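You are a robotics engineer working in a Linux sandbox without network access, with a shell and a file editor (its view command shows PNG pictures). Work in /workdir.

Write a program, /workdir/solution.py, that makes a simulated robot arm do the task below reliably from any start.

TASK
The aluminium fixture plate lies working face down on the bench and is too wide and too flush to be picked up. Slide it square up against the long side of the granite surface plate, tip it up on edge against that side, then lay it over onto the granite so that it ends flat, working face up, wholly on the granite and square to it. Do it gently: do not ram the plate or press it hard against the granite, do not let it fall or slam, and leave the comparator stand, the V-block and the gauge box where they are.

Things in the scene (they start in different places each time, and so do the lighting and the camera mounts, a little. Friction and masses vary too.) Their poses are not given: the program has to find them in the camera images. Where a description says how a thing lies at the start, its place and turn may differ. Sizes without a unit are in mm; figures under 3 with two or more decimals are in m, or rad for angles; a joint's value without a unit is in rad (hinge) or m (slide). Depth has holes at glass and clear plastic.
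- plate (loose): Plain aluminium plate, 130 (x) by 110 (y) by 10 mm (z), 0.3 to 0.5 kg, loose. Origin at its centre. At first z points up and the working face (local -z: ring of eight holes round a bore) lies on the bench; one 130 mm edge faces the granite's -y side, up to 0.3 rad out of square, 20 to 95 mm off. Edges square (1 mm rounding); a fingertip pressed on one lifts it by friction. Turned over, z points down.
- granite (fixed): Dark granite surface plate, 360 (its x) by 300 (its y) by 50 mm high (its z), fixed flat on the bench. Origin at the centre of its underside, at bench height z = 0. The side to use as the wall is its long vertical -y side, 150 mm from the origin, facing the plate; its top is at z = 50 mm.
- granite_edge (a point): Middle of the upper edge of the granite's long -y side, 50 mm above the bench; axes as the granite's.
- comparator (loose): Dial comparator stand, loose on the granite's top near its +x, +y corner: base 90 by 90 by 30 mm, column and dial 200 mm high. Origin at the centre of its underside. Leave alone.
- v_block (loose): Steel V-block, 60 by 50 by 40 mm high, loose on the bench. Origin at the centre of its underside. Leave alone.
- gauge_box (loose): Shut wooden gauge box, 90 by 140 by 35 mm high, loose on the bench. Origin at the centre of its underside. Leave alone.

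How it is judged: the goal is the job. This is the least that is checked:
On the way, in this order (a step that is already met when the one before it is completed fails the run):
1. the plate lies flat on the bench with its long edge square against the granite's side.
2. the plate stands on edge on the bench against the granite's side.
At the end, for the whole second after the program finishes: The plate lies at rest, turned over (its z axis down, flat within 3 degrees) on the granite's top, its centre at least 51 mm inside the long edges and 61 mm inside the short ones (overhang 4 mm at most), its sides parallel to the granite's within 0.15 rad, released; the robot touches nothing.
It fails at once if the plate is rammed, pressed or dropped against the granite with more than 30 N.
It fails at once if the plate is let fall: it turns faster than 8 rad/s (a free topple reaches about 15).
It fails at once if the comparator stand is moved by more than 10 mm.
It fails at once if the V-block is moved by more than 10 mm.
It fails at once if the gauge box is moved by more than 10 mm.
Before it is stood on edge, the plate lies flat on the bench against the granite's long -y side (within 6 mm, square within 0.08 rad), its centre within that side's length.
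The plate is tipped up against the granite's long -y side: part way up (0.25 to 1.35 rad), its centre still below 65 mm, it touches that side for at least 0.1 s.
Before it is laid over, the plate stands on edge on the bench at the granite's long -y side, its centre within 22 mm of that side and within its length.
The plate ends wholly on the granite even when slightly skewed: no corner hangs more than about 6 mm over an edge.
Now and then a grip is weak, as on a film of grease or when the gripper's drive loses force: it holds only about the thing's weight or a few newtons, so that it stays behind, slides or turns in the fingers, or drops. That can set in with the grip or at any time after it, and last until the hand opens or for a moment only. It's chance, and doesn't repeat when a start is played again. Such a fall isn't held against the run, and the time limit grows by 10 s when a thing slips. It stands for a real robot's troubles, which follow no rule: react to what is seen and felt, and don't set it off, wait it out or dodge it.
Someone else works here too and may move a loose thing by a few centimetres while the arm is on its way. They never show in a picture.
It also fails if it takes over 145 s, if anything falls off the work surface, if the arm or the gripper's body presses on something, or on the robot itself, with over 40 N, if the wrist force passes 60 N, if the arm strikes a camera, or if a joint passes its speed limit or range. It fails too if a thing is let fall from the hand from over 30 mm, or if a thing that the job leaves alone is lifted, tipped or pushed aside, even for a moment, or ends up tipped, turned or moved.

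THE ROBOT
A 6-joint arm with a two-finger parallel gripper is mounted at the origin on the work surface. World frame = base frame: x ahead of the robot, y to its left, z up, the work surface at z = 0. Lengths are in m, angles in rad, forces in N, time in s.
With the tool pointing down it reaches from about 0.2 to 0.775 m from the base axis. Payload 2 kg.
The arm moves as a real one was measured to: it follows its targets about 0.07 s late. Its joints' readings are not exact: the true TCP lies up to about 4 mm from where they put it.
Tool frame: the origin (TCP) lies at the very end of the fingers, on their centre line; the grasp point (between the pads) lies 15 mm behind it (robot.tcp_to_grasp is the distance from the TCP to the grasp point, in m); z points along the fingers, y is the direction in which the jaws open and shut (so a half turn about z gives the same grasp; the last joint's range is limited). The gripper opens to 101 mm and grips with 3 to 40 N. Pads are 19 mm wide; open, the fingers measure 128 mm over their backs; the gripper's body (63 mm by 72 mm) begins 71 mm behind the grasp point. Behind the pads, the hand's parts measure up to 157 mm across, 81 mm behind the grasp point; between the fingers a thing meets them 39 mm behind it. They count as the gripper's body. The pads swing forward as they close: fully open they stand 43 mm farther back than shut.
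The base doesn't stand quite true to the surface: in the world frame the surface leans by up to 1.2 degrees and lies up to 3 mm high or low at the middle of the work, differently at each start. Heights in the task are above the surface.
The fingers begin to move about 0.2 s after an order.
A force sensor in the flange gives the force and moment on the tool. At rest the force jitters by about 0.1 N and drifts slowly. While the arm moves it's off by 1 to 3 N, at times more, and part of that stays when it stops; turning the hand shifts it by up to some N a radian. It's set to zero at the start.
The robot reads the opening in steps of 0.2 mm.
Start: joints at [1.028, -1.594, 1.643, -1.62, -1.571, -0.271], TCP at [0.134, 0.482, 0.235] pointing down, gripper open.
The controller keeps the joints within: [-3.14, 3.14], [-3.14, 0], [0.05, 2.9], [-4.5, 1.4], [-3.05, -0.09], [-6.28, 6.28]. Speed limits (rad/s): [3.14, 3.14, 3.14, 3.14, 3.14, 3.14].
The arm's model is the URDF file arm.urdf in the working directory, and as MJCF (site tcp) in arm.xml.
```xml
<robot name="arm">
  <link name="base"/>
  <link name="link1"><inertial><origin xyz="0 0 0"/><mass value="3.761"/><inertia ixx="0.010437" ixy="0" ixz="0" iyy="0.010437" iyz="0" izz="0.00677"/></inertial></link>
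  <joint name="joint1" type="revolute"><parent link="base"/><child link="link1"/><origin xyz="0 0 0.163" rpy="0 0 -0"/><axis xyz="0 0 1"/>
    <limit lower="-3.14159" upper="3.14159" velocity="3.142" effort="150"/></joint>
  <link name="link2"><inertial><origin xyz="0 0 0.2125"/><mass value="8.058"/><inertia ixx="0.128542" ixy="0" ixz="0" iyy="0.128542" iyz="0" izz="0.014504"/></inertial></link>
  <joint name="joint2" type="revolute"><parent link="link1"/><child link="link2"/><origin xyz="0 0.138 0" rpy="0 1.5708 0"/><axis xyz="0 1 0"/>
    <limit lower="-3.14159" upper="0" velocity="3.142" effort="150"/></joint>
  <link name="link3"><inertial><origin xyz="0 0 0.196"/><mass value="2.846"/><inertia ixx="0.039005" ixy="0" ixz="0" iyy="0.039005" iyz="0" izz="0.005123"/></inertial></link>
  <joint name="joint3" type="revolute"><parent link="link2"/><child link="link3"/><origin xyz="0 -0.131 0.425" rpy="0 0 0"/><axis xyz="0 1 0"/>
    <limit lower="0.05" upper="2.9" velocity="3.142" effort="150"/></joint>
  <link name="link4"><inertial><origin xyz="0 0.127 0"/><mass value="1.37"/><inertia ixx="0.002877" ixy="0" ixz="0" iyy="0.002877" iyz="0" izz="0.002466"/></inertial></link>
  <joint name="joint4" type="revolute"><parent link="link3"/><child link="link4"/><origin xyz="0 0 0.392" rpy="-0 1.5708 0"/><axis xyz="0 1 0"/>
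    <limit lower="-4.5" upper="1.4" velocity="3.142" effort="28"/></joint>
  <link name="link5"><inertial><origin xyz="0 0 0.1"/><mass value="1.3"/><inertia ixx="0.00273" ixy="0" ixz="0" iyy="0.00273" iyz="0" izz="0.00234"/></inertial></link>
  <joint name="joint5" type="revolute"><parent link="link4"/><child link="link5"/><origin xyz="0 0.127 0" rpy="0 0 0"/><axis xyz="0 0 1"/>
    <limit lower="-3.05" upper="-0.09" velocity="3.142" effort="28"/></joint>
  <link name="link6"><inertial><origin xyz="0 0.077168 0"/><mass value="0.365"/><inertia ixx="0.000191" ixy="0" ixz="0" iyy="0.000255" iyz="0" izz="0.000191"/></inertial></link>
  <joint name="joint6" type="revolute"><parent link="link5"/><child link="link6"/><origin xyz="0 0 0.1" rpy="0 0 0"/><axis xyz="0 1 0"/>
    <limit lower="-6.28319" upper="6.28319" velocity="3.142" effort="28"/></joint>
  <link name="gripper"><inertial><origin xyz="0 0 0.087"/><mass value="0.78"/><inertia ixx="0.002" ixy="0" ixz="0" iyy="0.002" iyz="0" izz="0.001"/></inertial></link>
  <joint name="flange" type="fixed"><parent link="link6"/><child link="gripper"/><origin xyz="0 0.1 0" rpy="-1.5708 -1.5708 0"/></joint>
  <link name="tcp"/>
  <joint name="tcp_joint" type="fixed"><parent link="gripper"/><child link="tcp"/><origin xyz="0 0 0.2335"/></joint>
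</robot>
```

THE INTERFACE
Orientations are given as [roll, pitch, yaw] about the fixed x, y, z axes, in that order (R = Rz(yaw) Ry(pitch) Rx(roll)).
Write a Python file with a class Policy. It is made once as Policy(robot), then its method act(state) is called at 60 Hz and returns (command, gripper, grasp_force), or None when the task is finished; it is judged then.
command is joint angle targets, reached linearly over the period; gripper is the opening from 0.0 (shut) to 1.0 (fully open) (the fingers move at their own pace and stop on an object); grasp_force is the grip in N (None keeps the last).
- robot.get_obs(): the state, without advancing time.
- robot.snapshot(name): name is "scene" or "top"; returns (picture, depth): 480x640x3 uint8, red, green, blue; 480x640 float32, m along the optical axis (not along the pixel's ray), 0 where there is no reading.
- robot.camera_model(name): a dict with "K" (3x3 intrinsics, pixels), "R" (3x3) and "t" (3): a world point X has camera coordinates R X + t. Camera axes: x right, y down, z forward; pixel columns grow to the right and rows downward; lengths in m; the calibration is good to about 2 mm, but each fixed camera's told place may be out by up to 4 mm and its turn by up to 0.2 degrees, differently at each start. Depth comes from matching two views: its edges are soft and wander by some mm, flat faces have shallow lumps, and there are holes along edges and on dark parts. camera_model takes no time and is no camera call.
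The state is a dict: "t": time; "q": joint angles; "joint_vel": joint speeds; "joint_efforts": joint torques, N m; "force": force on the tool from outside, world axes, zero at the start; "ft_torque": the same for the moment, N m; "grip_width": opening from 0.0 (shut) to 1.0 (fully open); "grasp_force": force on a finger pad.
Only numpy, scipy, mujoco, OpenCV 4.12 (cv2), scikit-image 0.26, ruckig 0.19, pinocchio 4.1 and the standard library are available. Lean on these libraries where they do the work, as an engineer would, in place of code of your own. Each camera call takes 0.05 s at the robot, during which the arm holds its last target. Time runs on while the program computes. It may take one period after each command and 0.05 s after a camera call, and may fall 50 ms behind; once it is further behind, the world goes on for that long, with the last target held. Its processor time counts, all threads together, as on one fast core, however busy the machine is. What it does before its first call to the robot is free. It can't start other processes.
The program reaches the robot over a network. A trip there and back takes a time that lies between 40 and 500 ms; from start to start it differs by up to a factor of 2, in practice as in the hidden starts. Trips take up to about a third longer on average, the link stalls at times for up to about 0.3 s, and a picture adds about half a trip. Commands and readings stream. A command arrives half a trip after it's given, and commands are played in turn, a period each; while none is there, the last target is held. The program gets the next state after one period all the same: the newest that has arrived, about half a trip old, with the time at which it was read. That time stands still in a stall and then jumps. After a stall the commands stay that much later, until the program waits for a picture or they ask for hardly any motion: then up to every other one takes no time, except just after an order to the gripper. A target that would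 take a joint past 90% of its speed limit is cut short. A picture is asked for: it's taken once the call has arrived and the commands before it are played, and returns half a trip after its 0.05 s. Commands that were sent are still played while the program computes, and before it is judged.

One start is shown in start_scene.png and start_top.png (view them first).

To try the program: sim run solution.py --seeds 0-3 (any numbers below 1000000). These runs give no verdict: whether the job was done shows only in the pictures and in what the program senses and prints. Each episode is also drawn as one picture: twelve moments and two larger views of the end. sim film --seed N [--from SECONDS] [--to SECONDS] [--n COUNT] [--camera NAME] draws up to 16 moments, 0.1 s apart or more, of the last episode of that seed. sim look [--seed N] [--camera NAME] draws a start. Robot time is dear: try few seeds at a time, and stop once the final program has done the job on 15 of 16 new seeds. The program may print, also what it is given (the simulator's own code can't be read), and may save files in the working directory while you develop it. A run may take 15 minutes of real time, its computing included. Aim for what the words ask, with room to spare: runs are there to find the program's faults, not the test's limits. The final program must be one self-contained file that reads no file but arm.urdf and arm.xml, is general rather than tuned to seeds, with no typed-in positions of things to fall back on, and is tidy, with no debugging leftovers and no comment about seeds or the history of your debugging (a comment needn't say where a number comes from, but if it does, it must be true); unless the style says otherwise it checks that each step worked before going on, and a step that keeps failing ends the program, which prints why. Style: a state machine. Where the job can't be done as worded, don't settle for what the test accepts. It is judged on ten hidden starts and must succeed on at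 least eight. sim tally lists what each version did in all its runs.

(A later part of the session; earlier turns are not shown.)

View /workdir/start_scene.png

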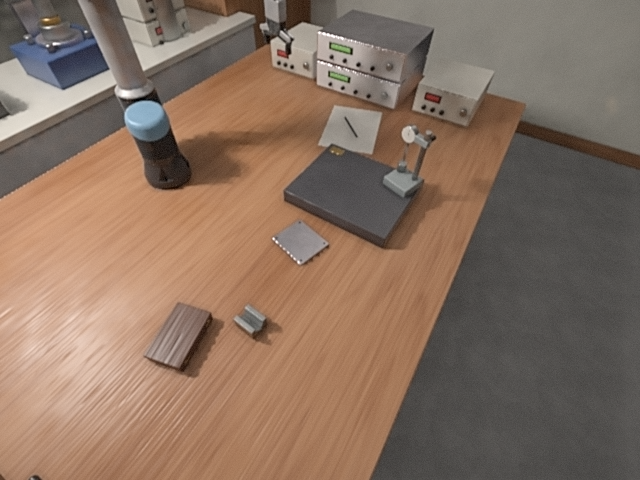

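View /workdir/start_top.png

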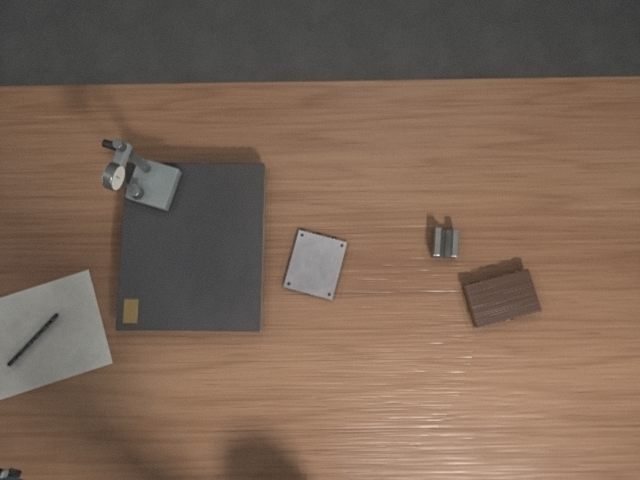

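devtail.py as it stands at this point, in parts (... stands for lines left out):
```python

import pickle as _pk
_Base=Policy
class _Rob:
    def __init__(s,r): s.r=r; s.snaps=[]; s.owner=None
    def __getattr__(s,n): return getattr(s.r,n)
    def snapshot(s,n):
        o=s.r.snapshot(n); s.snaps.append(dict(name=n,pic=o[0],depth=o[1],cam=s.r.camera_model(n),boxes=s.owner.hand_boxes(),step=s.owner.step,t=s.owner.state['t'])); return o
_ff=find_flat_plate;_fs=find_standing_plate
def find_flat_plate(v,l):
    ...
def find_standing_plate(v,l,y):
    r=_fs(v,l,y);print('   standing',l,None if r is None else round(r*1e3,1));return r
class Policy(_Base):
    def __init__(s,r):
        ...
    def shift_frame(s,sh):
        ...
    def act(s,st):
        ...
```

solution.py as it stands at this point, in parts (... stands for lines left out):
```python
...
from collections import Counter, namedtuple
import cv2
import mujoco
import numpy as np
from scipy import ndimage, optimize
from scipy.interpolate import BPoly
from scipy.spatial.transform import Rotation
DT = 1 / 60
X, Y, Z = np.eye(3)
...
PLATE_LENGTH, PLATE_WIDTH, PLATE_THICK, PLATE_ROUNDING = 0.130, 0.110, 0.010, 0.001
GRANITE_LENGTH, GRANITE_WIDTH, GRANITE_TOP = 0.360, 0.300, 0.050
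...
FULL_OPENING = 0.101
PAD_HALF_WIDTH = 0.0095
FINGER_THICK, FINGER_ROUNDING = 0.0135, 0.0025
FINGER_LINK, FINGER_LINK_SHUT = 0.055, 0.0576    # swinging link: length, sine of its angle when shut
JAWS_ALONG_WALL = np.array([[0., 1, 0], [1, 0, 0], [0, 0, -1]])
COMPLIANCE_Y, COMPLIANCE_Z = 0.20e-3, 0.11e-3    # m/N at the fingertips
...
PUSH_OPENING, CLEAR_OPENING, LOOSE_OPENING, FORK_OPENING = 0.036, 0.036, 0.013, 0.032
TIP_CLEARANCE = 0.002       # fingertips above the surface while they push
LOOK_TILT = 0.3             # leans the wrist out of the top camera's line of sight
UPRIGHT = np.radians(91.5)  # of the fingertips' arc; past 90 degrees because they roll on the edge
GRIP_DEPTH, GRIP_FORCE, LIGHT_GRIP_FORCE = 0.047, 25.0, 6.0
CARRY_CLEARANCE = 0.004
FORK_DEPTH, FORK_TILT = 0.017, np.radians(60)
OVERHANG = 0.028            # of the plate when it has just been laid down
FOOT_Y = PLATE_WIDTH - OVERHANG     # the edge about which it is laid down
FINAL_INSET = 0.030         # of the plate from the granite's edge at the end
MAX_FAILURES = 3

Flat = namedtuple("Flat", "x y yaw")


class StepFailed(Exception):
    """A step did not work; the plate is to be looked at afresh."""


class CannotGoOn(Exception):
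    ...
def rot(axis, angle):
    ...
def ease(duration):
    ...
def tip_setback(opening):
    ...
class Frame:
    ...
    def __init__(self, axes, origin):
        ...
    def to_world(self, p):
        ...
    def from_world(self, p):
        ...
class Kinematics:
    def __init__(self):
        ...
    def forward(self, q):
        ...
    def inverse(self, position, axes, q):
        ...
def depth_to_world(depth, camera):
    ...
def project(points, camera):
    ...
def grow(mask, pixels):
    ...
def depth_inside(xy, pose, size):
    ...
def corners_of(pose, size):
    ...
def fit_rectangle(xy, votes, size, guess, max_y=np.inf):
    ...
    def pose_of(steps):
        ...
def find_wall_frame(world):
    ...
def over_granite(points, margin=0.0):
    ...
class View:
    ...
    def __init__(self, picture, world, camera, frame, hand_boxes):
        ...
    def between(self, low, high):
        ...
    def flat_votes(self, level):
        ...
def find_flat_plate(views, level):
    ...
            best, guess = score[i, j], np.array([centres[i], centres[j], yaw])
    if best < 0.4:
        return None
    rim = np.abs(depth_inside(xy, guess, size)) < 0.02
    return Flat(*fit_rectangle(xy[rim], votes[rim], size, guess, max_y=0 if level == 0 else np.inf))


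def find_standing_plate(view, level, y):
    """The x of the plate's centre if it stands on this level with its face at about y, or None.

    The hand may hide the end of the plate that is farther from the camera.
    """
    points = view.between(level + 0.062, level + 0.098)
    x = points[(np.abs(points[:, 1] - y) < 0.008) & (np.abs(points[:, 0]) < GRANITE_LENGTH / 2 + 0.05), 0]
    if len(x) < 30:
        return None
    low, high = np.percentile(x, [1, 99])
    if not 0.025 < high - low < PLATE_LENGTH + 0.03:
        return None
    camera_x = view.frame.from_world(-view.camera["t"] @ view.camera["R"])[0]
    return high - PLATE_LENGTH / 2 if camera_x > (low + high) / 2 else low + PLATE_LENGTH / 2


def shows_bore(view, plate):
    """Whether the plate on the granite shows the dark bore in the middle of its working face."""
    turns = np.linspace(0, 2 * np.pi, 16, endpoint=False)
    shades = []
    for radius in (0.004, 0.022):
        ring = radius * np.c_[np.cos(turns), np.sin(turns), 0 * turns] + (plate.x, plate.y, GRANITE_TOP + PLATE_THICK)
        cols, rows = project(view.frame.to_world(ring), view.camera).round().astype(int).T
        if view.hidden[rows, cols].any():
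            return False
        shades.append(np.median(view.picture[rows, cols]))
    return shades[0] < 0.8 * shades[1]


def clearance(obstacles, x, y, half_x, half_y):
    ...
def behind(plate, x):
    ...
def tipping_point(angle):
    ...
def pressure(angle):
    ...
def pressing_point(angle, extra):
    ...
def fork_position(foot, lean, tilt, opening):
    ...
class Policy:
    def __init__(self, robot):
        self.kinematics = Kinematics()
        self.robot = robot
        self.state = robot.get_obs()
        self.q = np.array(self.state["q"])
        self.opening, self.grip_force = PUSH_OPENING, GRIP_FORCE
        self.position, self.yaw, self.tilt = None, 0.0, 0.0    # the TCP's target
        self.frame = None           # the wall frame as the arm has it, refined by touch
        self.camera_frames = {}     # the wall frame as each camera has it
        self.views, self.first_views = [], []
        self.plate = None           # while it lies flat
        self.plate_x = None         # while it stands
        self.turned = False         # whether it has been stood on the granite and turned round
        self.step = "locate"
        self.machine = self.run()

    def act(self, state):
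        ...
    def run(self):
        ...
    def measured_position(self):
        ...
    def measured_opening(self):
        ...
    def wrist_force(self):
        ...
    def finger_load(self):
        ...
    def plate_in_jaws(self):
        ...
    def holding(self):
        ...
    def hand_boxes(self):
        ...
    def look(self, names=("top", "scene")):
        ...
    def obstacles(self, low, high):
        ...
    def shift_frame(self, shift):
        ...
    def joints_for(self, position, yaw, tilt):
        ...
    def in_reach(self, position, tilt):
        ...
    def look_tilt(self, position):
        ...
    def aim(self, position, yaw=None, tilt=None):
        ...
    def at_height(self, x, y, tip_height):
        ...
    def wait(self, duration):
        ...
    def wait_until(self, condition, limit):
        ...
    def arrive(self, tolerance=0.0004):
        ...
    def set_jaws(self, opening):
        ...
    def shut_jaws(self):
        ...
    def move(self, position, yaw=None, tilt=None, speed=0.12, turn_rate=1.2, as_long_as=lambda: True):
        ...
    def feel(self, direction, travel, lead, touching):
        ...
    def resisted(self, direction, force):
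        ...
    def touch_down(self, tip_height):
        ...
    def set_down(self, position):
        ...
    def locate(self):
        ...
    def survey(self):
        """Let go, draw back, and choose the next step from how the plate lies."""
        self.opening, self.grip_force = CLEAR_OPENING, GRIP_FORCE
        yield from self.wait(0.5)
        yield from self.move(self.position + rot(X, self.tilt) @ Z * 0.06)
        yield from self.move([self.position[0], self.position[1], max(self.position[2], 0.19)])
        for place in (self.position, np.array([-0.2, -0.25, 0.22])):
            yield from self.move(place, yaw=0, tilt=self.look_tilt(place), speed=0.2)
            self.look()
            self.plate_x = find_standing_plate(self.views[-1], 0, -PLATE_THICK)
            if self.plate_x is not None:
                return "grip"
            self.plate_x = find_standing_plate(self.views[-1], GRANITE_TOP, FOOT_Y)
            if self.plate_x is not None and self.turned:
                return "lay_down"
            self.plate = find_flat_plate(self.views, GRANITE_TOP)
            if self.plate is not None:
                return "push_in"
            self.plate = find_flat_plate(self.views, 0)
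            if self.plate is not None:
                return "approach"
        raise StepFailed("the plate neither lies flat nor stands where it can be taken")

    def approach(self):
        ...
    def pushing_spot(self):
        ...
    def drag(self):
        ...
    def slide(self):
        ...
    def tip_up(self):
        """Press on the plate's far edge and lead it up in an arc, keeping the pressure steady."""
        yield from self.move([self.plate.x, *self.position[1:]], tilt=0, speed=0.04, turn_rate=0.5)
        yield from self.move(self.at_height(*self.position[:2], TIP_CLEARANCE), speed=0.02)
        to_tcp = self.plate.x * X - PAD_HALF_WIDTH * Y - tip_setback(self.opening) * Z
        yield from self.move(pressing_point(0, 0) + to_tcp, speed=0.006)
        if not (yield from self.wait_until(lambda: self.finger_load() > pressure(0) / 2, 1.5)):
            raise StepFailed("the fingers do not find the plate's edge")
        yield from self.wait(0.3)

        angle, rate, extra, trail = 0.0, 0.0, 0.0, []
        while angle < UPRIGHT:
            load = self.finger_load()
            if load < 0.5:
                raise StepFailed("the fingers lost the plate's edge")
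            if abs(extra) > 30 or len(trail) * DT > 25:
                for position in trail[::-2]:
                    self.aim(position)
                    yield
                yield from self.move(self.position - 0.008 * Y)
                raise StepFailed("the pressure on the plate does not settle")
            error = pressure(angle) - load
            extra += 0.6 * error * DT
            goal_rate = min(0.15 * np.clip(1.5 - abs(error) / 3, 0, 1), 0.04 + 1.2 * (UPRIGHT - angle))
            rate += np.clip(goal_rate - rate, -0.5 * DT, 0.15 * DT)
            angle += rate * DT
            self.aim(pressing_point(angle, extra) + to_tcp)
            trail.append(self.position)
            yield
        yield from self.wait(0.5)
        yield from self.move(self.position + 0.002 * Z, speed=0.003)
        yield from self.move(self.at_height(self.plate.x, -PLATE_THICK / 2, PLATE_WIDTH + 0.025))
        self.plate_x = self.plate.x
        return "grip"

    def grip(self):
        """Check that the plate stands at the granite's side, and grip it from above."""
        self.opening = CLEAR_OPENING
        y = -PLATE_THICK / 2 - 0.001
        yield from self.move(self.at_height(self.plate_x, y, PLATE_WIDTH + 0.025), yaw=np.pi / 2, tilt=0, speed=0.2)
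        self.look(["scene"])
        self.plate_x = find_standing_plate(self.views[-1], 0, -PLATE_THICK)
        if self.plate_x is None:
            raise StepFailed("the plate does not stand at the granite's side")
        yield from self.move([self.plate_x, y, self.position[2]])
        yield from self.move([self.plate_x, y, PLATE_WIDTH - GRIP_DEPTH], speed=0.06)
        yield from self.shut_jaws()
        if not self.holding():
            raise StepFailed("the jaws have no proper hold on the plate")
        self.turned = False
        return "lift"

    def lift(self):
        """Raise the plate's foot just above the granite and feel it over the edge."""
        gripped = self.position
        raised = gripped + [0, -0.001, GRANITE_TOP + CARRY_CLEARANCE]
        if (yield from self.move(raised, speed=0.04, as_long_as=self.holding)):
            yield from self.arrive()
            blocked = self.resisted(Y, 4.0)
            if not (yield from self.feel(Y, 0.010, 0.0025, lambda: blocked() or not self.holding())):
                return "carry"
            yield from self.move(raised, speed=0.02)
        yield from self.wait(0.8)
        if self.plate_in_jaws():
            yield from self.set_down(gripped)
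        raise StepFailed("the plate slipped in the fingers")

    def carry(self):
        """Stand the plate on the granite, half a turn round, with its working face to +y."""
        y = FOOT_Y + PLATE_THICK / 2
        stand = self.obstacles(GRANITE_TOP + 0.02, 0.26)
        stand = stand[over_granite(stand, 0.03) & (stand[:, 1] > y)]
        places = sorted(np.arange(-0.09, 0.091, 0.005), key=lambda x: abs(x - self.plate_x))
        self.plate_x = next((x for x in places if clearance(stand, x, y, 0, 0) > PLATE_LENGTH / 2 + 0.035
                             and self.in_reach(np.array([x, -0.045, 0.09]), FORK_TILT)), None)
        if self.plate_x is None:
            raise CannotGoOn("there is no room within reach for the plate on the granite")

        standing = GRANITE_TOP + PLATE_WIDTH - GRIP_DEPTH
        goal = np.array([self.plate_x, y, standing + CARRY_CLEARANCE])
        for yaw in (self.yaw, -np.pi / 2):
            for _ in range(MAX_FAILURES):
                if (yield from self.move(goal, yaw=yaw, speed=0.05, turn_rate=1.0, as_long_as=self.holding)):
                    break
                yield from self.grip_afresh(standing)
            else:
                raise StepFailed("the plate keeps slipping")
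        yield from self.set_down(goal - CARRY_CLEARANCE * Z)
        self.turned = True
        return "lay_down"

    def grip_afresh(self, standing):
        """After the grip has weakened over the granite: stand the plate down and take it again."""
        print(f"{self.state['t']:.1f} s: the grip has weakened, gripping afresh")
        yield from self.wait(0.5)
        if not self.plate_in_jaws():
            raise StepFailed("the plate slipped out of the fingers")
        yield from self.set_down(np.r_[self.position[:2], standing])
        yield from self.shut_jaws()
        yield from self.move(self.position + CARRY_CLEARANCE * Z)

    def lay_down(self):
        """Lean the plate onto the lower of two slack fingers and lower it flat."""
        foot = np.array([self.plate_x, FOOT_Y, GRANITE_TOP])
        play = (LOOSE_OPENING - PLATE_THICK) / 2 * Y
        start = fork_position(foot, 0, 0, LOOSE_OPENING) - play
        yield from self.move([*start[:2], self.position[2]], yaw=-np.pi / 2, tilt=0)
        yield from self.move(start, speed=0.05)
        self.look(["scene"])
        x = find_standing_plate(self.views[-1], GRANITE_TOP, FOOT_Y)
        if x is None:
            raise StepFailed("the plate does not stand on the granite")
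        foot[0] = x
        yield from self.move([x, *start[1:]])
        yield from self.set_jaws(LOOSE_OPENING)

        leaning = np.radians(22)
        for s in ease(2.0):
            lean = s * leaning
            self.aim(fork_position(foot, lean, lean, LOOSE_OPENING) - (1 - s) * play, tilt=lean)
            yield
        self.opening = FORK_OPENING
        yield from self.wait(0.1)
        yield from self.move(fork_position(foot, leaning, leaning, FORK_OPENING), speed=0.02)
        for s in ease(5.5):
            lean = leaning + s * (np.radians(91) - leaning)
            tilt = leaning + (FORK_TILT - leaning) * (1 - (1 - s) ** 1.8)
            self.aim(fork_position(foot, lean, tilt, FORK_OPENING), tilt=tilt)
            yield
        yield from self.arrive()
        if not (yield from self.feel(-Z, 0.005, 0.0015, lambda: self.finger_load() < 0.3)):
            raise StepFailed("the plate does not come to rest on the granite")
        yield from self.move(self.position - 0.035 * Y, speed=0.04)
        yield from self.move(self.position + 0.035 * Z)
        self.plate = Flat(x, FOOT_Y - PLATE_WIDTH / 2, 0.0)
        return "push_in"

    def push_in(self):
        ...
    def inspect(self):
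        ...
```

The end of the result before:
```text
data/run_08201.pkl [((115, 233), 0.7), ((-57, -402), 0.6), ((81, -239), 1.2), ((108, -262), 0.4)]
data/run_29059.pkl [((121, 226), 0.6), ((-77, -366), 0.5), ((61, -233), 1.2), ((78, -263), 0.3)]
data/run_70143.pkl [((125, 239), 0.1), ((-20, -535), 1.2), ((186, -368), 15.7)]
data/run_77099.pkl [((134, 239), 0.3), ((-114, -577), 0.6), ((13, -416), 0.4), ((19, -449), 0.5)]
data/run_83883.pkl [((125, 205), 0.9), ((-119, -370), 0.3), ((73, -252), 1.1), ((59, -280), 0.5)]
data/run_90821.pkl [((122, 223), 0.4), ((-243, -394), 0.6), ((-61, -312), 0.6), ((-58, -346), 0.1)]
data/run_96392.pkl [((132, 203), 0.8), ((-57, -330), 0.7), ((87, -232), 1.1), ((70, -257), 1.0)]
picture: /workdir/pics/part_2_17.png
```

```bash
cd /workdir; python - <<'E'
import cv2,numpy as np,pickle
im=cv2.imread('pics/part_2_17.png');print(im.shape)
T=[cv2.resize(im[r*225+70:r*225+140,c*300+100:c*300+190],None,fx=4,fy=4,interpolation=cv2.INTER_CUBIC) for r in range(4) for c in range(4)]
d=pickle.load(open('data/run_70143.pkl','rb'));S=[s for s in d['snaps'] if s['name']=='top']
b=np.hstack([cv2.resize(s['pic'][120:330,340:620,::-1],(720,540)) for s in(S[0],S[-1])])
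cv2.imwrite('a.png',np.vstack([np.hstack(T[i*4:i*4+4]) for i in range(4)]+[b]))
E
```

View /workdir/a.png

```text
(900, 1200, 3)
```

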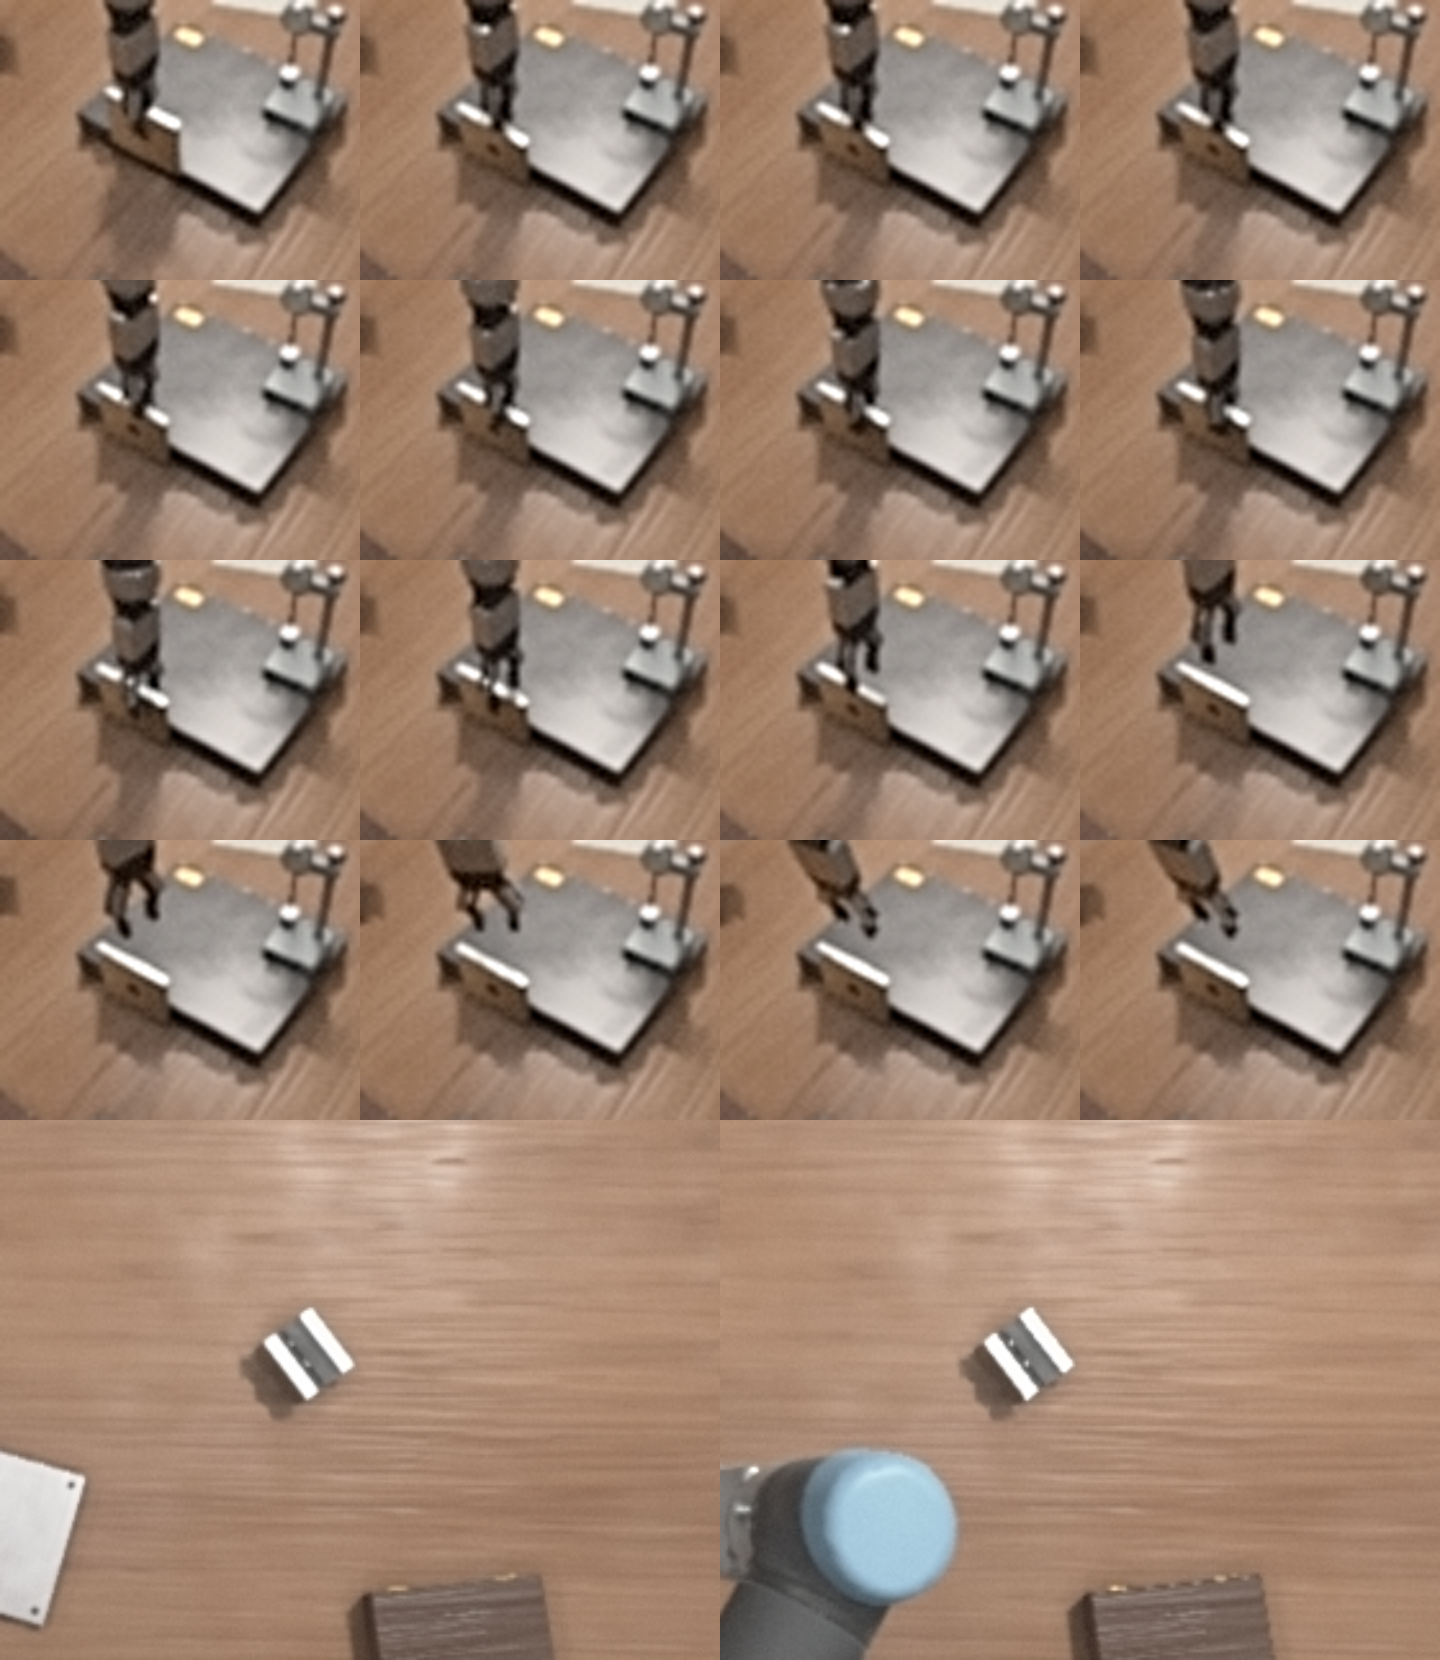

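```bash
cd /workdir; python - <<'E'
s=open('solution.py').read()
def rep(a,b):
    global s
    assert s.count(a)==1,a
    s=s.replace(a,b)
def block(a,b,new):
    global s
    i=s.index(a);j=s.index(b,i);s=s[:i]+new+s[j:]
block("def find_standing_plate","def shows_bore",'''def find_standing_plate(view, level, y):
    """The plate standing on this level, along the wall with its -y face near y, or None.

    The hand may hide the end of the plate that is farther from the camera.
    """
    points = view.between(level + 0.062, level + 0.098)
    points = points[(np.abs(points[:, 1] - y) < 0.035) & (np.abs(points[:, 0]) < GRANITE_LENGTH / 2 + 0.05)]
    if len(points) < 30:
        return None
    face = np.median(points[:, 1])
    x = points[np.abs(points[:, 1] - face) < 0.008, 0]
    if len(x) < max(30, len(points) / 2):
        return None
    low, high = np.percentile(x, [1, 99])
    if not 0.025 < high - low < PLATE_LENGTH + 0.03:
        return None
    camera_x = view.frame.from_world(-view.camera["t"] @ view.camera["R"])[0]
    centre = high - PLATE_LENGTH / 2 if camera_x > (low + high) / 2 else low + PLATE_LENGTH / 2
    return Pose(centre, face + PLATE_THICK / 2, 0.0)


''')
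s=s.replace('Flat = namedtuple("Flat", "x y yaw")','Pose = namedtuple("Pose", "x y yaw")    # of the plate\'s centre').replace("Flat(","Pose(")
block("        self.plate = None           # while","        self.turned",'''        self.plate = None
''')
block("            self.plate_x = find_standing_plate(self.views[-1], 0","        raise StepFailed(\"the plate neither",'''            scene = self.views[-1]
            for step, self.plate in (("grip", find_standing_plate(scene, 0, -PLATE_THICK)),
                                     ("lay_down", self.turned and find_standing_plate(scene, GRANITE_TOP, FOOT_Y)),
                                     ("push_in", find_flat_plate(self.views, GRANITE_TOP)),
                                     ("approach", find_flat_plate(self.views, 0))):
                if self.plate:
                    return step
''')
rep("        self.plate_x = self.plate.x\n","")
block("        y = -PLATE_THICK / 2 - 0.001\n","        yield from self.shut_jaws()",'''        y = -PLATE_THICK / 2 - 0.001
        yield from self.move(self.at_height(self.plate.x, y, PLATE_WIDTH + 0.025), yaw=np.pi / 2, tilt=0, speed=0.2)
        self.look(["scene"])
        self.plate = find_standing_plate(self.views[-1], 0, -PLATE_THICK)
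        if self.plate is None:
            raise StepFailed("the plate does not stand at the granite's side")
        if self.plate.y < y - 0.003:    # off the wall; otherwise touch has told its place better
            y = self.plate.y
        yield from self.move([self.plate.x, y, self.position[2]])
        yield from self.move([self.plate.x, y, PLATE_WIDTH - GRIP_DEPTH], speed=0.06)
''')
rep("self.feel(Y, 0.010, 0.0025, lambda","self.feel(Y, 0.003 - raised[1], 0.0025, lambda")
block("        places = sorted(","        standing = GRANITE_TOP",'''        places = [x for x in np.arange(-0.09, 0.091, 0.01)
                  if clearance(stand, x, y, 0, 0) > PLATE_LENGTH / 2 + 0.035]
        places.sort(key=lambda x: abs(x - self.plate.x))
        x = next((x for x in places if self.in_reach(np.array([x, -0.045, 0.09]), FORK_TILT)), None)
        if x is None:
            raise CannotGoOn("there is no room within reach for the plate on the granite")

''')
rep("np.array([self.plate_x, y, standing","np.array([x, y, standing")
rep("        self.turned = True\n","        self.plate, self.turned = Pose(x, y, 0.0), True\n")
rep("np.array([self.plate_x, FOOT_Y,","np.array([self.plate.x, FOOT_Y,")
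block("        x = find_standing_plate(self.views[-1], GRANITE_TOP","        yield from self.set_jaws(LOOSE",'''        self.plate = find_standing_plate(self.views[-1], GRANITE_TOP, FOOT_Y)
        if self.plate is None or abs(self.plate.y - start[1]) > 0.010:
            raise StepFailed("the plate does not stand between the fingers on the granite")
        foot[0] = self.plate.x
        yield from self.move([foot[0], *start[1:]])
''')
rep("Pose(x, FOOT_Y - PLATE_WIDTH","Pose(foot[0], FOOT_Y - PLATE_WIDTH")
assert 'plate_x' not in s
open('solution.py','w').write(s)
E
sed -i "s/None if r is None else round(r\*1e3,1)/None if r is None else np.round(np.array(r[:2])*1e3,1)/; s/^_Base=Policy/_Base=Policy;np.set_printoptions(suppress=True)/" devtail.py
python - <<'E'
from solution import *
import pickle,glob
for fn in sorted(glob.glob('data/run_*.pkl')):
    d=pickle.load(open(fn,'rb'));o=[];vs=[]
    for s in d['snaps']:
        v=View(s['pic'],depth_to_world(s['depth'],s['cam']),s['cam'],Frame(*d['frames'][s['name']]),s['boxes']);vs.append(v)
        if s['step'] in('grip','lay_down'):
            r=find_standing_plate(v,*((0,-.01) if s['step']=='grip' else (.05,FOOT_Y)));o.append(r and (np.array(r[:2])*1e3).round(1).tolist())
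    p=find_flat_plate(vs[-2:],.05);R=[]
    for v in vs[-2:]:
        t=np.linspace(0,6.28,16,endpoint=False);sh=[]
        for r in(.004,.022):
            c,rw=project(v.frame.to_world(r*np.c_[np.cos(t),np.sin(t),0*t]+(p.x,p.y,.06)),v.camera).round().astype(int).T;sh.append(np.median(v.picture[rw,c]))
        R.append((round(float(sh[0]/sh[1]),2),shows_bore(v,p).__bool__()))
    print(fn,o,R)
E
sed -n '1,62p;300,900p' solution.py
```

```text
data/run_08201.pkl [[5.2, -6.2], [0.9, 84.2]] [(0.4, True), (0.34, True)]
data/run_29059.pkl [[-23.7, -6.7], [-19.7, 87.5]] [(0.42, True), (0.36, True)]
data/run_70143.pkl [[-16.9, -5.8], [-21.1, 86.0]] [(0.43, True), (0.38, True)]
data/run_77099.pkl [[-57.5, -4.5], [-56.6, 87.5]] [(0.5, True), (0.29, True)]
data/run_83883.pkl [[18.7, -6.5], [24.4, 86.4]] [(0.39, True), (0.38, True)]
data/run_90821.pkl [[0.2, -4.4], [-6.0, 86.8]] [(0.39, True), (0.5, False)]
data/run_96392.pkl [[-20.7, -5.2], [-45.6, -8.0], [-42.3, -6.8], [-41.7, 86.9]] [(0.41, True), (0.51, True)]
"""Turn the fixture plate over onto the granite surface plate.

    locate -> approach -> slide -> tip_up -> grip -> lift -> carry -> lay_down -> push_in -> inspect

The plate is slid against the granite's side and tipped up by fingertip friction.  It is then
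stood on the granite, half a turn round, and lowered on one finger so that its free edge ends
beyond the granite's edge: the finger sinks past the granite, and the plate is supported until it
lies flat.  Last it is pushed wholly onto the granite.  A step that fails leads back to `survey`,
which looks at how the plate lies and picks the step to go on with.

Positions are in the wall frame: origin at the foot of the middle of the granite's -y side,
x along that side, y into the granite, z up from the bench.  Units are m, rad, N and s.
"""
from collections import Counter, namedtuple

import cv2
import mujoco
import numpy as np
from scipy import ndimage, optimize
from scipy.interpolate import BPoly
from scipy.spatial.transform import Rotation

DT = 1 / 60
X, Y, Z = np.eye(3)

# The things.
PLATE_LENGTH, PLATE_WIDTH, PLATE_THICK, PLATE_ROUNDING = 0.130, 0.110, 0.010, 0.001
GRANITE_LENGTH, GRANITE_WIDTH, GRANITE_TOP = 0.360, 0.300, 0.050

# The hand.
FULL_OPENING = 0.101
PAD_HALF_WIDTH = 0.0095
FINGER_THICK, FINGER_ROUNDING = 0.0135, 0.0025
FINGER_LINK, FINGER_LINK_SHUT = 0.055, 0.0576    # swinging link: length, sine of its angle when shut
JAWS_ALONG_WALL = np.array([[0., 1, 0], [1, 0, 0], [0, 0, -1]])
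COMPLIANCE_Y, COMPLIANCE_Z = 0.20e-3, 0.11e-3    # m/N at the fingertips

# The method.
PUSH_OPENING, CLEAR_OPENING, LOOSE_OPENING, FORK_OPENING = 0.036, 0.036, 0.013, 0.032
TIP_CLEARANCE = 0.002       # fingertips above the surface while they push
LOOK_TILT = 0.3             # leans the wrist out of the top camera's line of sight
UPRIGHT = np.radians(91.5)  # of the fingertips' arc; past 90 degrees because they roll on the edge
GRIP_DEPTH, GRIP_FORCE, LIGHT_GRIP_FORCE = 0.047, 25.0, 6.0
CARRY_CLEARANCE = 0.004
FORK_DEPTH, FORK_TILT = 0.017, np.radians(60)
OVERHANG = 0.028            # of the plate when it has just been laid down
FOOT_Y = PLATE_WIDTH - OVERHANG     # the edge about which it is laid down
FINAL_INSET = 0.030         # of the plate from the granite's edge at the end
MAX_FAILURES = 3

Pose = namedtuple("Pose", "x y yaw")    # of the plate's centre


class StepFailed(Exception):
    """A step did not work; the plate is to be looked at afresh."""


class CannotGoOn(Exception):
    """The job cannot be finished from here."""


def rot(axis, angle):
    pivot = np.array([0, -r - (PLATE_THICK - 2 * r) * np.sin(angle), r])
    reach = PLATE_WIDTH - r - FINGER_ROUNDING * (np.sin(angle) + np.cos(angle) - 1)
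    return pivot + rot(X, -angle) @ np.array([0, -reach, TIP_CLEARANCE - r])


def pressure(angle):
    """The force with which to press the plate's edge; the steeper it stands the less is needed."""
    return np.interp(angle, [0, 0.8, 1.35, np.pi / 2], [13, 12, 9, 7])


def pressing_point(angle, extra):
    """The target that makes the yielding arm press the edge with `pressure`, and `extra` more."""
    inward = rot(X, -angle) @ Y
    return tipping_point(angle) + (pressure(angle) + extra) * inward * (0, COMPLIANCE_Y, COMPLIANCE_Z)


def fork_position(foot, lean, tilt, opening):
    """The TCP for which the plate, leaning to -y about the edge `foot`, rests on the lower pad."""
    upper_edge = foot + rot(X, lean) @ Z * PLATE_WIDTH
    return upper_edge + rot(X, tilt) @ np.array([0, opening / 2, -FORK_DEPTH - tip_setback(opening)])


class Policy:
    def __init__(self, robot):
        self.kinematics = Kinematics()
        self.robot = robot
        self.state = robot.get_obs()
        self.q = np.array(self.state["q"])
        self.opening, self.grip_force = PUSH_OPENING, GRIP_FORCE
        self.position, self.yaw, self.tilt = None, 0.0, 0.0    # the TCP's target
        self.frame = None           # the wall frame as the arm has it, refined by touch
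        self.camera_frames = {}     # the wall frame as each camera has it
        self.views, self.first_views = [], []
        self.plate = None
        self.turned = False         # whether it has been stood on the granite and turned round
        self.step = "locate"
        self.machine = self.run()

    def act(self, state):
        self.state = state
        try:
            next(self.machine)
        except StopIteration:
            return None
        return self.q.copy(), self.opening / FULL_OPENING, self.grip_force

    def run(self):
        """The state machine: each step is a generator that returns the name of the next."""
        failures = Counter()
        try:
            while self.step != "done":
                try:
                    self.step = yield from getattr(self, self.step)()
                except StepFailed as reason:
                    failures[self.step] += 1
                    print(f"{self.state['t']:.1f} s: {self.step} failed: {reason}")
                    if failures[self.step] >= MAX_FAILURES:
                        raise CannotGoOn(f"{self.step} keeps failing: {reason}")
                    self.step = "survey" if self.frame else "locate"
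            print(f"{self.state['t']:.1f} s: done, the plate lies face up on the granite")
        except CannotGoOn as reason:
            print(f"{self.state['t']:.1f} s: giving up: {reason}")

    # ------------------------------------------------------------------------------ sensing

    def measured_position(self):
        return self.frame.from_world(self.kinematics.forward(self.state["q"])[0])

    def measured_opening(self):
        return self.state["grip_width"] * FULL_OPENING

    def wrist_force(self):
        return self.state["force"] @ self.frame.axes

    def finger_load(self):
        """The sum of the contact forces on the two fingertips."""
        return 2 * self.state["grasp_force"]

    def plate_in_jaws(self):
        return self.measured_opening() > PLATE_THICK / 2

    def holding(self):
        """Whether the jaws are shut on the plate with their proper force."""
        return (abs(self.measured_opening() - PLATE_THICK) < 0.002
                and self.state["grasp_force"] > GRIP_FORCE / 2)

    def hand_boxes(self):
        """The corners, in the world, of boxes that enclose fingertips, links and body."""
        position, axes = self.kinematics.forward(self.q)
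        gap = self.measured_opening() / 2
        signs = np.array([[x, y, 0] for x in (-1, 1) for y in (-1, 1)])
        return [np.vstack([signs * (half_x, half_y, 0) - Z * back for back in ends]) @ axes.T + position
                for half_x, half_y, ends in ((0.017, gap + 0.022, (-0.006, 0.035)),
                                             (0.020, gap + 0.038, (0.030, 0.095)),
                                             (0.055, 0.055, (0.085, 0.340)))]

    def look(self, names=("top", "scene")):
        self.views = []
        for name in names:
            picture, depth = self.robot.snapshot(name)
            camera = self.robot.camera_model(name)
            world = depth_to_world(depth, camera)
            if name not in self.camera_frames:
                self.camera_frames[name] = find_wall_frame(world)
            self.views.append(View(picture, world, camera, self.camera_frames[name], self.hand_boxes()))

    def obstacles(self, low, high):
        """Points between two heights, as seen now and before the arm hid any of them."""
        return np.concatenate([view.between(low, high) for view in self.views + self.first_views])

    def shift_frame(self, shift):
        """Move the wall frame to where touch has found it."""
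        self.frame = Frame(self.frame.axes, self.frame.to_world(shift))
        self.position = self.position - shift

    # ------------------------------------------------------------------------------ motion

    def joints_for(self, position, yaw, tilt):
        axes = self.frame.axes @ rot(X, tilt) @ rot(Z, yaw) @ JAWS_ALONG_WALL
        return self.kinematics.inverse(self.frame.to_world(position), axes, self.q)

    def in_reach(self, position, tilt):
        """Whether the arm reaches a pose with its elbow still bent."""
        try:
            return self.joints_for(position, self.yaw, tilt)[2] > 0.4
        except CannotGoOn:
            return False

    def look_tilt(self, position):
        return LOOK_TILT if self.in_reach(position, LOOK_TILT) else 0.0

    def aim(self, position, yaw=None, tilt=None):
        self.position = np.array(position, float)
        self.yaw = self.yaw if yaw is None else yaw
        self.tilt = self.tilt if tilt is None else tilt
        self.q = self.joints_for(self.position, self.yaw, self.tilt)

    def at_height(self, x, y, tip_height):
        """The TCP of an upright hand whose fingertips are at this height."""
        return np.array([x, y, tip_height - tip_setback(self.opening)])

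    def wait(self, duration):
        for _ in range(round(duration / DT)):
            yield

    def wait_until(self, condition, limit):
        for _ in range(round(limit / DT)):
            if condition():
                return True
            yield
        return False

    def arrive(self, tolerance=0.0004):
        """Wait until the delayed readings show the hand at its target."""
        yield from self.wait_until(
            lambda: np.linalg.norm(self.measured_position() - self.position) < tolerance, 1.2)

    def set_jaws(self, opening):
        self.opening = opening
        if not (yield from self.wait_until(lambda: abs(self.measured_opening() - opening) < 0.001, 3.0)):
            raise StepFailed("the jaws do not reach their opening")

    def shut_jaws(self):
        self.opening = 0.0
        yield from self.wait_until(self.holding, 2.5)
        yield from self.wait(0.2)

    def move(self, position, yaw=None, tilt=None, speed=0.12, turn_rate=1.2, as_long_as=lambda: True):
        """Move in a straight line at these mean speeds, and say whether the move was completed."""
        start = np.r_[self.position, self.yaw, self.tilt]
        change = np.r_[position, self.yaw if yaw is None else yaw, self.tilt if tilt is None else tilt] - start
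        distance = np.linalg.norm(change[:3])
        for s in ease(max(distance / speed, np.abs(change[3:]).max() / turn_rate, 2.5 * distance ** 0.5)):
            if not as_long_as():
                return False
            pose = start + s * change
            self.aim(pose[:3], *pose[3:])
            yield
        return True

    def feel(self, direction, travel, lead, touching):
        """Creep along a direction until `touching()`, and say whether that came to pass.

        The target never leads the last measured position by more than `lead`, which bounds the
        force however late the readings are.
        """
        end = self.position @ direction + travel
        for _ in range(round((3.0 + 1.5 * travel / lead) / DT)):
            if touching():
                return True
            reached, target = self.measured_position() @ direction, self.position @ direction
            if reached > end - 0.0003:
                return False
            advance = min(reached + lead - target, end - target, 2.2 * lead * DT)
            self.aim(self.position + direction * max(advance, 0))
            yield
        return touching()

    def resisted(self, direction, force):
        """A test for the wrist meeting this much more force, against a direction, than it does now."""
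        zero = self.wrist_force()
        return lambda: (zero - self.wrist_force()) @ direction > force

    def touch_down(self, tip_height):
        """Lower the fingertips onto a surface at about this height; returns the height felt."""
        yield from self.move(self.at_height(*self.position[:2], tip_height + 0.011), speed=0.04)
        if not (yield from self.feel(-Z, 0.025, 0.0013, lambda: self.finger_load() > 1.5)):
            raise StepFailed("the fingertips find no surface")
        return self.measured_position()[2] + tip_setback(self.opening)

    def set_down(self, position):
        """Lower the plate to where it stands, and let go.

        The grip is eased first, so that a plate that has slid down in the fingers slides back up
        and is not pressed on what it meets.
        """
        self.grip_force = LIGHT_GRIP_FORCE
        yield from self.wait(0.3)
        yield from self.move(position - 0.0003 * Z, speed=0.02, as_long_as=self.plate_in_jaws)
        yield from self.wait(0.2)
        yield from self.set_jaws(CLEAR_OPENING)
        self.grip_force = GRIP_FORCE

    # ------------------------------------------------------------------------------ steps

    def locate(self):
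        """Find the granite and the plate, and fly over the comparator to behind the plate."""
        self.look()
        self.first_views = self.views
        self.plate = find_flat_plate(self.views, 0)
        if self.plate is None:
            raise StepFailed("the plate is not in sight")
        frames, weights = [self.camera_frames[name] for name in ("top", "scene")], [0.6, 0.4]
        self.frame = Frame(Rotation.from_matrix([f.axes for f in frames]).mean(weights).as_matrix(),
                           np.average([f.origin for f in frames], axis=0, weights=weights))

        goal = self.at_height(self.plate.x, behind(self.plate, self.plate.x) - 0.014, 0.06)
        tilt = self.look_tilt(goal)
        last = self.joints_for(goal, 0, tilt)
        rise = self.joints_for(self.measured_position() + 0.16 * Z, 0, 0)
        descent = last + 4 * (self.joints_for(goal + 0.1 * Z, 0, tilt) - last)
        path = BPoly(np.array([self.q, rise, descent, last])[:, None, :], [0, 1])
        for s in ease(3.0):
            self.q = path(s)
            yield
        self.aim(goal, 0, tilt)
        return "approach"

    def survey(self):
        """Let go, draw back, and choose the next step from how the plate lies."""
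        self.opening, self.grip_force = CLEAR_OPENING, GRIP_FORCE
        yield from self.wait(0.5)
        yield from self.move(self.position + rot(X, self.tilt) @ Z * 0.06)
        yield from self.move([self.position[0], self.position[1], max(self.position[2], 0.19)])
        for place in (self.position, np.array([-0.2, -0.25, 0.22])):
            yield from self.move(place, yaw=0, tilt=self.look_tilt(place), speed=0.2)
            self.look()
            scene = self.views[-1]
            for step, self.plate in (("grip", find_standing_plate(scene, 0, -PLATE_THICK)),
                                     ("lay_down", self.turned and find_standing_plate(scene, GRANITE_TOP, FOOT_Y)),
                                     ("push_in", find_flat_plate(self.views, GRANITE_TOP)),
                                     ("approach", find_flat_plate(self.views, 0))):
                if self.plate:
                    return step
        raise StepFailed("the plate neither lies flat nor stands where it can be taken")

    def approach(self):
        """Set the fingertips down behind the plate, which someone may have moved meanwhile."""
        self.opening = PUSH_OPENING
        for _ in range(4):
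            spot = self.pushing_spot()
            hover = self.at_height(*(spot or self.plate[:2]), 0.06)
            yield from self.move(hover, yaw=0, tilt=self.look_tilt(hover), speed=0.2)
            seen = self.plate
            self.look()
            self.plate = find_flat_plate(self.views, 0)
            if self.plate is None:
                raise StepFailed("the plate is not in sight")
            if np.hypot(self.plate.x - seen.x, self.plate.y - seen.y) < 0.015:
                break
        else:
            raise StepFailed("the plate does not stay put")
        spot = self.pushing_spot()
        if spot is None:
            return "drag"
        yield from self.move(self.at_height(*spot, 0.055), tilt=0, turn_rate=0.6)
        height = yield from self.touch_down(0)
        self.shift_frame(height * Z)
        yield from self.move(self.at_height(*spot, TIP_CLEARANCE + 0.001))
        yield from self.arrive()
        return "slide"

    def pushing_spot(self):
        """A free place for the fingers behind the plate, or None."""
        obstacles = self.obstacles(0.022, 0.047)
        obstacles = obstacles[obstacles[:, 1] < -0.11]
        for gap, shift in ((0.014, 0), (0.010, 0), (0.010, -0.012), (0.010, 0.012)):
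            x = self.plate.x + shift
            y = behind(self.plate, x) - gap
            if clearance(obstacles, x, y, PUSH_OPENING / 2 + 0.025, 0.011) > 0.010:
                return x, y
        return None

    def drag(self):
        """Make room behind the plate by dragging it towards the granite with fingers on its top."""
        gap = -corners_of(self.plate, (PLATE_LENGTH, PLATE_WIDTH))[:, 1].max()
        if gap < 0.015:
            raise CannotGoOn("there is no room for the fingers behind the plate")
        x, y = self.plate[:2]
        yield from self.move(self.at_height(x, y, 0.055), tilt=0, turn_rate=0.6)
        height = yield from self.touch_down(PLATE_THICK)
        yield from self.move(self.at_height(x, y, height - 0.0008))
        yield from self.move(self.position + min(gap - 0.008, 0.04) * Y, speed=0.015)
        yield from self.move(self.position + 0.05 * Z)
        yield from self.move(self.position - 0.07 * Y, tilt=LOOK_TILT)
        self.look()
        self.plate = find_flat_plate(self.views, 0)
        if self.plate is None or self.plate.y < y + 0.003:
            raise StepFailed("the plate did not come along")
        return "approach"

    def slide(self):
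        """Push the plate until it lies square against the granite's side."""
        x, against = self.position[0], -PLATE_WIDTH - PAD_HALF_WIDTH
        early = 0.010 + 0.5 * PLATE_LENGTH * abs(np.sin(self.plate.yaw))
        if self.position[1] < against - early:
            yield from self.move([x, against - early, self.position[2]], speed=0.03)
        if not (yield from self.feel(Y, early + 0.014, 0.0028, lambda: self.finger_load() > 6.0)):
            raise StepFailed("the fingers meet no resistance at the granite")
        contact = self.measured_position()[1] - 0.0003
        yield from self.wait(0.2)
        yield from self.move([x, contact - 0.003, self.position[2]])
        yield from self.move(self.position + 0.008 * Z, tilt=LOOK_TILT, turn_rate=0.5)
        self.look()
        self.plate = find_flat_plate(self.views, 0)
        if self.plate is None or abs(self.plate.y + PLATE_WIDTH / 2) > 0.006 or abs(self.plate.yaw) > 0.07:
            raise StepFailed("the plate does not lie square against the granite")
        self.shift_frame((contact - against) * Y)
        return "tip_up"

    def tip_up(self):
        """Press on the plate's far edge and lead it up in an arc, keeping the pressure steady."""
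        yield from self.move([self.plate.x, *self.position[1:]], tilt=0, speed=0.04, turn_rate=0.5)
        yield from self.move(self.at_height(*self.position[:2], TIP_CLEARANCE), speed=0.02)
        to_tcp = self.plate.x * X - PAD_HALF_WIDTH * Y - tip_setback(self.opening) * Z
        yield from self.move(pressing_point(0, 0) + to_tcp, speed=0.006)
        if not (yield from self.wait_until(lambda: self.finger_load() > pressure(0) / 2, 1.5)):
            raise StepFailed("the fingers do not find the plate's edge")
        yield from self.wait(0.3)

        angle, rate, extra, trail = 0.0, 0.0, 0.0, []
        while angle < UPRIGHT:
            load = self.finger_load()
            if load < 0.5:
                raise StepFailed("the fingers lost the plate's edge")
            if abs(extra) > 30 or len(trail) * DT > 25:
                for position in trail[::-2]:
                    self.aim(position)
                    yield
                yield from self.move(self.position - 0.008 * Y)
                raise StepFailed("the pressure on the plate does not settle")
            error = pressure(angle) - load
            extra += 0.6 * error * DT
            goal_rate = min(0.15 * np.clip(1.5 - abs(error) / 3, 0, 1), 0.04 + 1.2 * (UPRIGHT - angle))
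            rate += np.clip(goal_rate - rate, -0.5 * DT, 0.15 * DT)
            angle += rate * DT
            self.aim(pressing_point(angle, extra) + to_tcp)
            trail.append(self.position)
            yield
        yield from self.wait(0.5)
        yield from self.move(self.position + 0.002 * Z, speed=0.003)
        yield from self.move(self.at_height(self.plate.x, -PLATE_THICK / 2, PLATE_WIDTH + 0.025))
        return "grip"

    def grip(self):
        """Check that the plate stands at the granite's side, and grip it from above."""
        self.opening = CLEAR_OPENING
        y = -PLATE_THICK / 2 - 0.001
        yield from self.move(self.at_height(self.plate.x, y, PLATE_WIDTH + 0.025), yaw=np.pi / 2, tilt=0, speed=0.2)
        self.look(["scene"])
        self.plate = find_standing_plate(self.views[-1], 0, -PLATE_THICK)
        if self.plate is None:
            raise StepFailed("the plate does not stand at the granite's side")
        if self.plate.y < y - 0.003:    # off the wall; otherwise touch has told its place better
            y = self.plate.y
        yield from self.move([self.plate.x, y, self.position[2]])
        yield from self.move([self.plate.x, y, PLATE_WIDTH - GRIP_DEPTH], speed=0.06)
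        yield from self.shut_jaws()
        if not self.holding():
            raise StepFailed("the jaws have no proper hold on the plate")
        self.turned = False
        return "lift"

    def lift(self):
        """Raise the plate's foot just above the granite and feel it over the edge."""
        gripped = self.position
        raised = gripped + [0, -0.001, GRANITE_TOP + CARRY_CLEARANCE]
        if (yield from self.move(raised, speed=0.04, as_long_as=self.holding)):
            yield from self.arrive()
            blocked = self.resisted(Y, 4.0)
            if not (yield from self.feel(Y, 0.003 - raised[1], 0.0025, lambda: blocked() or not self.holding())):
                return "carry"
            yield from self.move(raised, speed=0.02)
        yield from self.wait(0.8)
        if self.plate_in_jaws():
            yield from self.set_down(gripped)
        raise StepFailed("the plate slipped in the fingers")

    def carry(self):
        """Stand the plate on the granite, half a turn round, with its working face to +y."""
        y = FOOT_Y + PLATE_THICK / 2
        stand = self.obstacles(GRANITE_TOP + 0.02, 0.26)
        stand = stand[over_granite(stand, 0.03) & (stand[:, 1] > y)]
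        places = [x for x in np.arange(-0.09, 0.091, 0.01)
                  if clearance(stand, x, y, 0, 0) > PLATE_LENGTH / 2 + 0.035]
        places.sort(key=lambda x: abs(x - self.plate.x))
        x = next((x for x in places if self.in_reach(np.array([x, -0.045, 0.09]), FORK_TILT)), None)
        if x is None:
            raise CannotGoOn("there is no room within reach for the plate on the granite")

        standing = GRANITE_TOP + PLATE_WIDTH - GRIP_DEPTH
        goal = np.array([x, y, standing + CARRY_CLEARANCE])
        for yaw in (self.yaw, -np.pi / 2):
            for _ in range(MAX_FAILURES):
                if (yield from self.move(goal, yaw=yaw, speed=0.05, turn_rate=1.0, as_long_as=self.holding)):
                    break
                yield from self.grip_afresh(standing)
            else:
                raise StepFailed("the plate keeps slipping")
        yield from self.set_down(goal - CARRY_CLEARANCE * Z)
        self.plate, self.turned = Pose(x, y, 0.0), True
        return "lay_down"

    def grip_afresh(self, standing):
        """After the grip has weakened over the granite: stand the plate down and take it again."""
        print(f"{self.state['t']:.1f} s: the grip has weakened, gripping afresh")
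        yield from self.wait(0.5)
        if not self.plate_in_jaws():
            raise StepFailed("the plate slipped out of the fingers")
        yield from self.set_down(np.r_[self.position[:2], standing])
        yield from self.shut_jaws()
        yield from self.move(self.position + CARRY_CLEARANCE * Z)

    def lay_down(self):
        """Lean the plate onto the lower of two slack fingers and lower it flat."""
        foot = np.array([self.plate.x, FOOT_Y, GRANITE_TOP])
        play = (LOOSE_OPENING - PLATE_THICK) / 2 * Y
        start = fork_position(foot, 0, 0, LOOSE_OPENING) - play
        yield from self.move([*start[:2], self.position[2]], yaw=-np.pi / 2, tilt=0)
        yield from self.move(start, speed=0.05)
        self.look(["scene"])
        self.plate = find_standing_plate(self.views[-1], GRANITE_TOP, FOOT_Y)
        if self.plate is None or abs(self.plate.y - start[1]) > 0.010:
            raise StepFailed("the plate does not stand between the fingers on the granite")
        foot[0] = self.plate.x
        yield from self.move([foot[0], *start[1:]])
        yield from self.set_jaws(LOOSE_OPENING)

        leaning = np.radians(22)
        for s in ease(2.0):
            lean = s * leaning
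            self.aim(fork_position(foot, lean, lean, LOOSE_OPENING) - (1 - s) * play, tilt=lean)
            yield
        self.opening = FORK_OPENING
        yield from self.wait(0.1)
        yield from self.move(fork_position(foot, leaning, leaning, FORK_OPENING), speed=0.02)
        for s in ease(5.5):
            lean = leaning + s * (np.radians(91) - leaning)
            tilt = leaning + (FORK_TILT - leaning) * (1 - (1 - s) ** 1.8)
            self.aim(fork_position(foot, lean, tilt, FORK_OPENING), tilt=tilt)
            yield
        yield from self.arrive()
        if not (yield from self.feel(-Z, 0.005, 0.0015, lambda: self.finger_load() < 0.3)):
            raise StepFailed("the plate does not come to rest on the granite")
        yield from self.move(self.position - 0.035 * Y, speed=0.04)
        yield from self.move(self.position + 0.035 * Z)
        self.plate = Pose(foot[0], FOOT_Y - PLATE_WIDTH / 2, 0.0)
        return "push_in"

    def push_in(self):
        """Push the plate wholly onto the granite and square to it."""
        self.opening = PUSH_OPENING
        above = GRANITE_TOP + 0.035
        y = behind(self.plate, self.plate.x) - 0.02
        yield from self.move(self.at_height(self.plate.x, y, above), yaw=0, tilt=LOOK_TILT)
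        self.look()
        self.plate = find_flat_plate(self.views, GRANITE_TOP)
        if self.plate is None:
            raise StepFailed("the plate does not lie flat on the granite")
        x, y = self.plate.x, behind(self.plate, self.plate.x)
        goal = max(FINAL_INSET - PAD_HALF_WIDTH, y + 0.025)
        in_the_way = self.obstacles(GRANITE_TOP + 0.022, 0.26)
        in_the_way = in_the_way[in_the_way[:, 1] > self.plate.y + PLATE_WIDTH / 2]
        if clearance(in_the_way, x, goal + PAD_HALF_WIDTH, PLATE_LENGTH / 2, PLATE_WIDTH) < 0.010:
            raise CannotGoOn("the plate cannot be pushed on without touching the comparator")
        yield from self.move(self.at_height(x, y - 0.010, above), tilt=0, turn_rate=0.6)
        yield from self.move(self.at_height(x, y - 0.010, GRANITE_TOP + 0.0035), speed=0.05)
        yield from self.move([x, goal, self.position[2]], speed=0.025)
        yield from self.move(self.position - 0.008 * Y)
        yield from self.move(self.position + [0, -0.01, 0.04])
        return "inspect"

    def inspect(self):
        """Check that the plate lies face up, square, and well inside the granite's edges."""
        yield from self.move([self.position[0], -0.10, 0.12], tilt=LOOK_TILT, speed=0.15)
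        self.look()
        self.plate = find_flat_plate(self.views, GRANITE_TOP)
        if self.plate is None:
            raise StepFailed("the plate does not lie flat on the granite")
        corners = corners_of(self.plate, (PLATE_LENGTH, PLATE_WIDTH))
        if abs(self.plate.yaw) > 0.08 or not over_granite(corners, -0.008).all():
            raise StepFailed("the plate does not lie square and wholly on the granite")
        if not any(shows_bore(view, self.plate) for view in self.views):
            raise CannotGoOn("the plate lies on the granite, but its working face is not to be seen")
        return "done"
```

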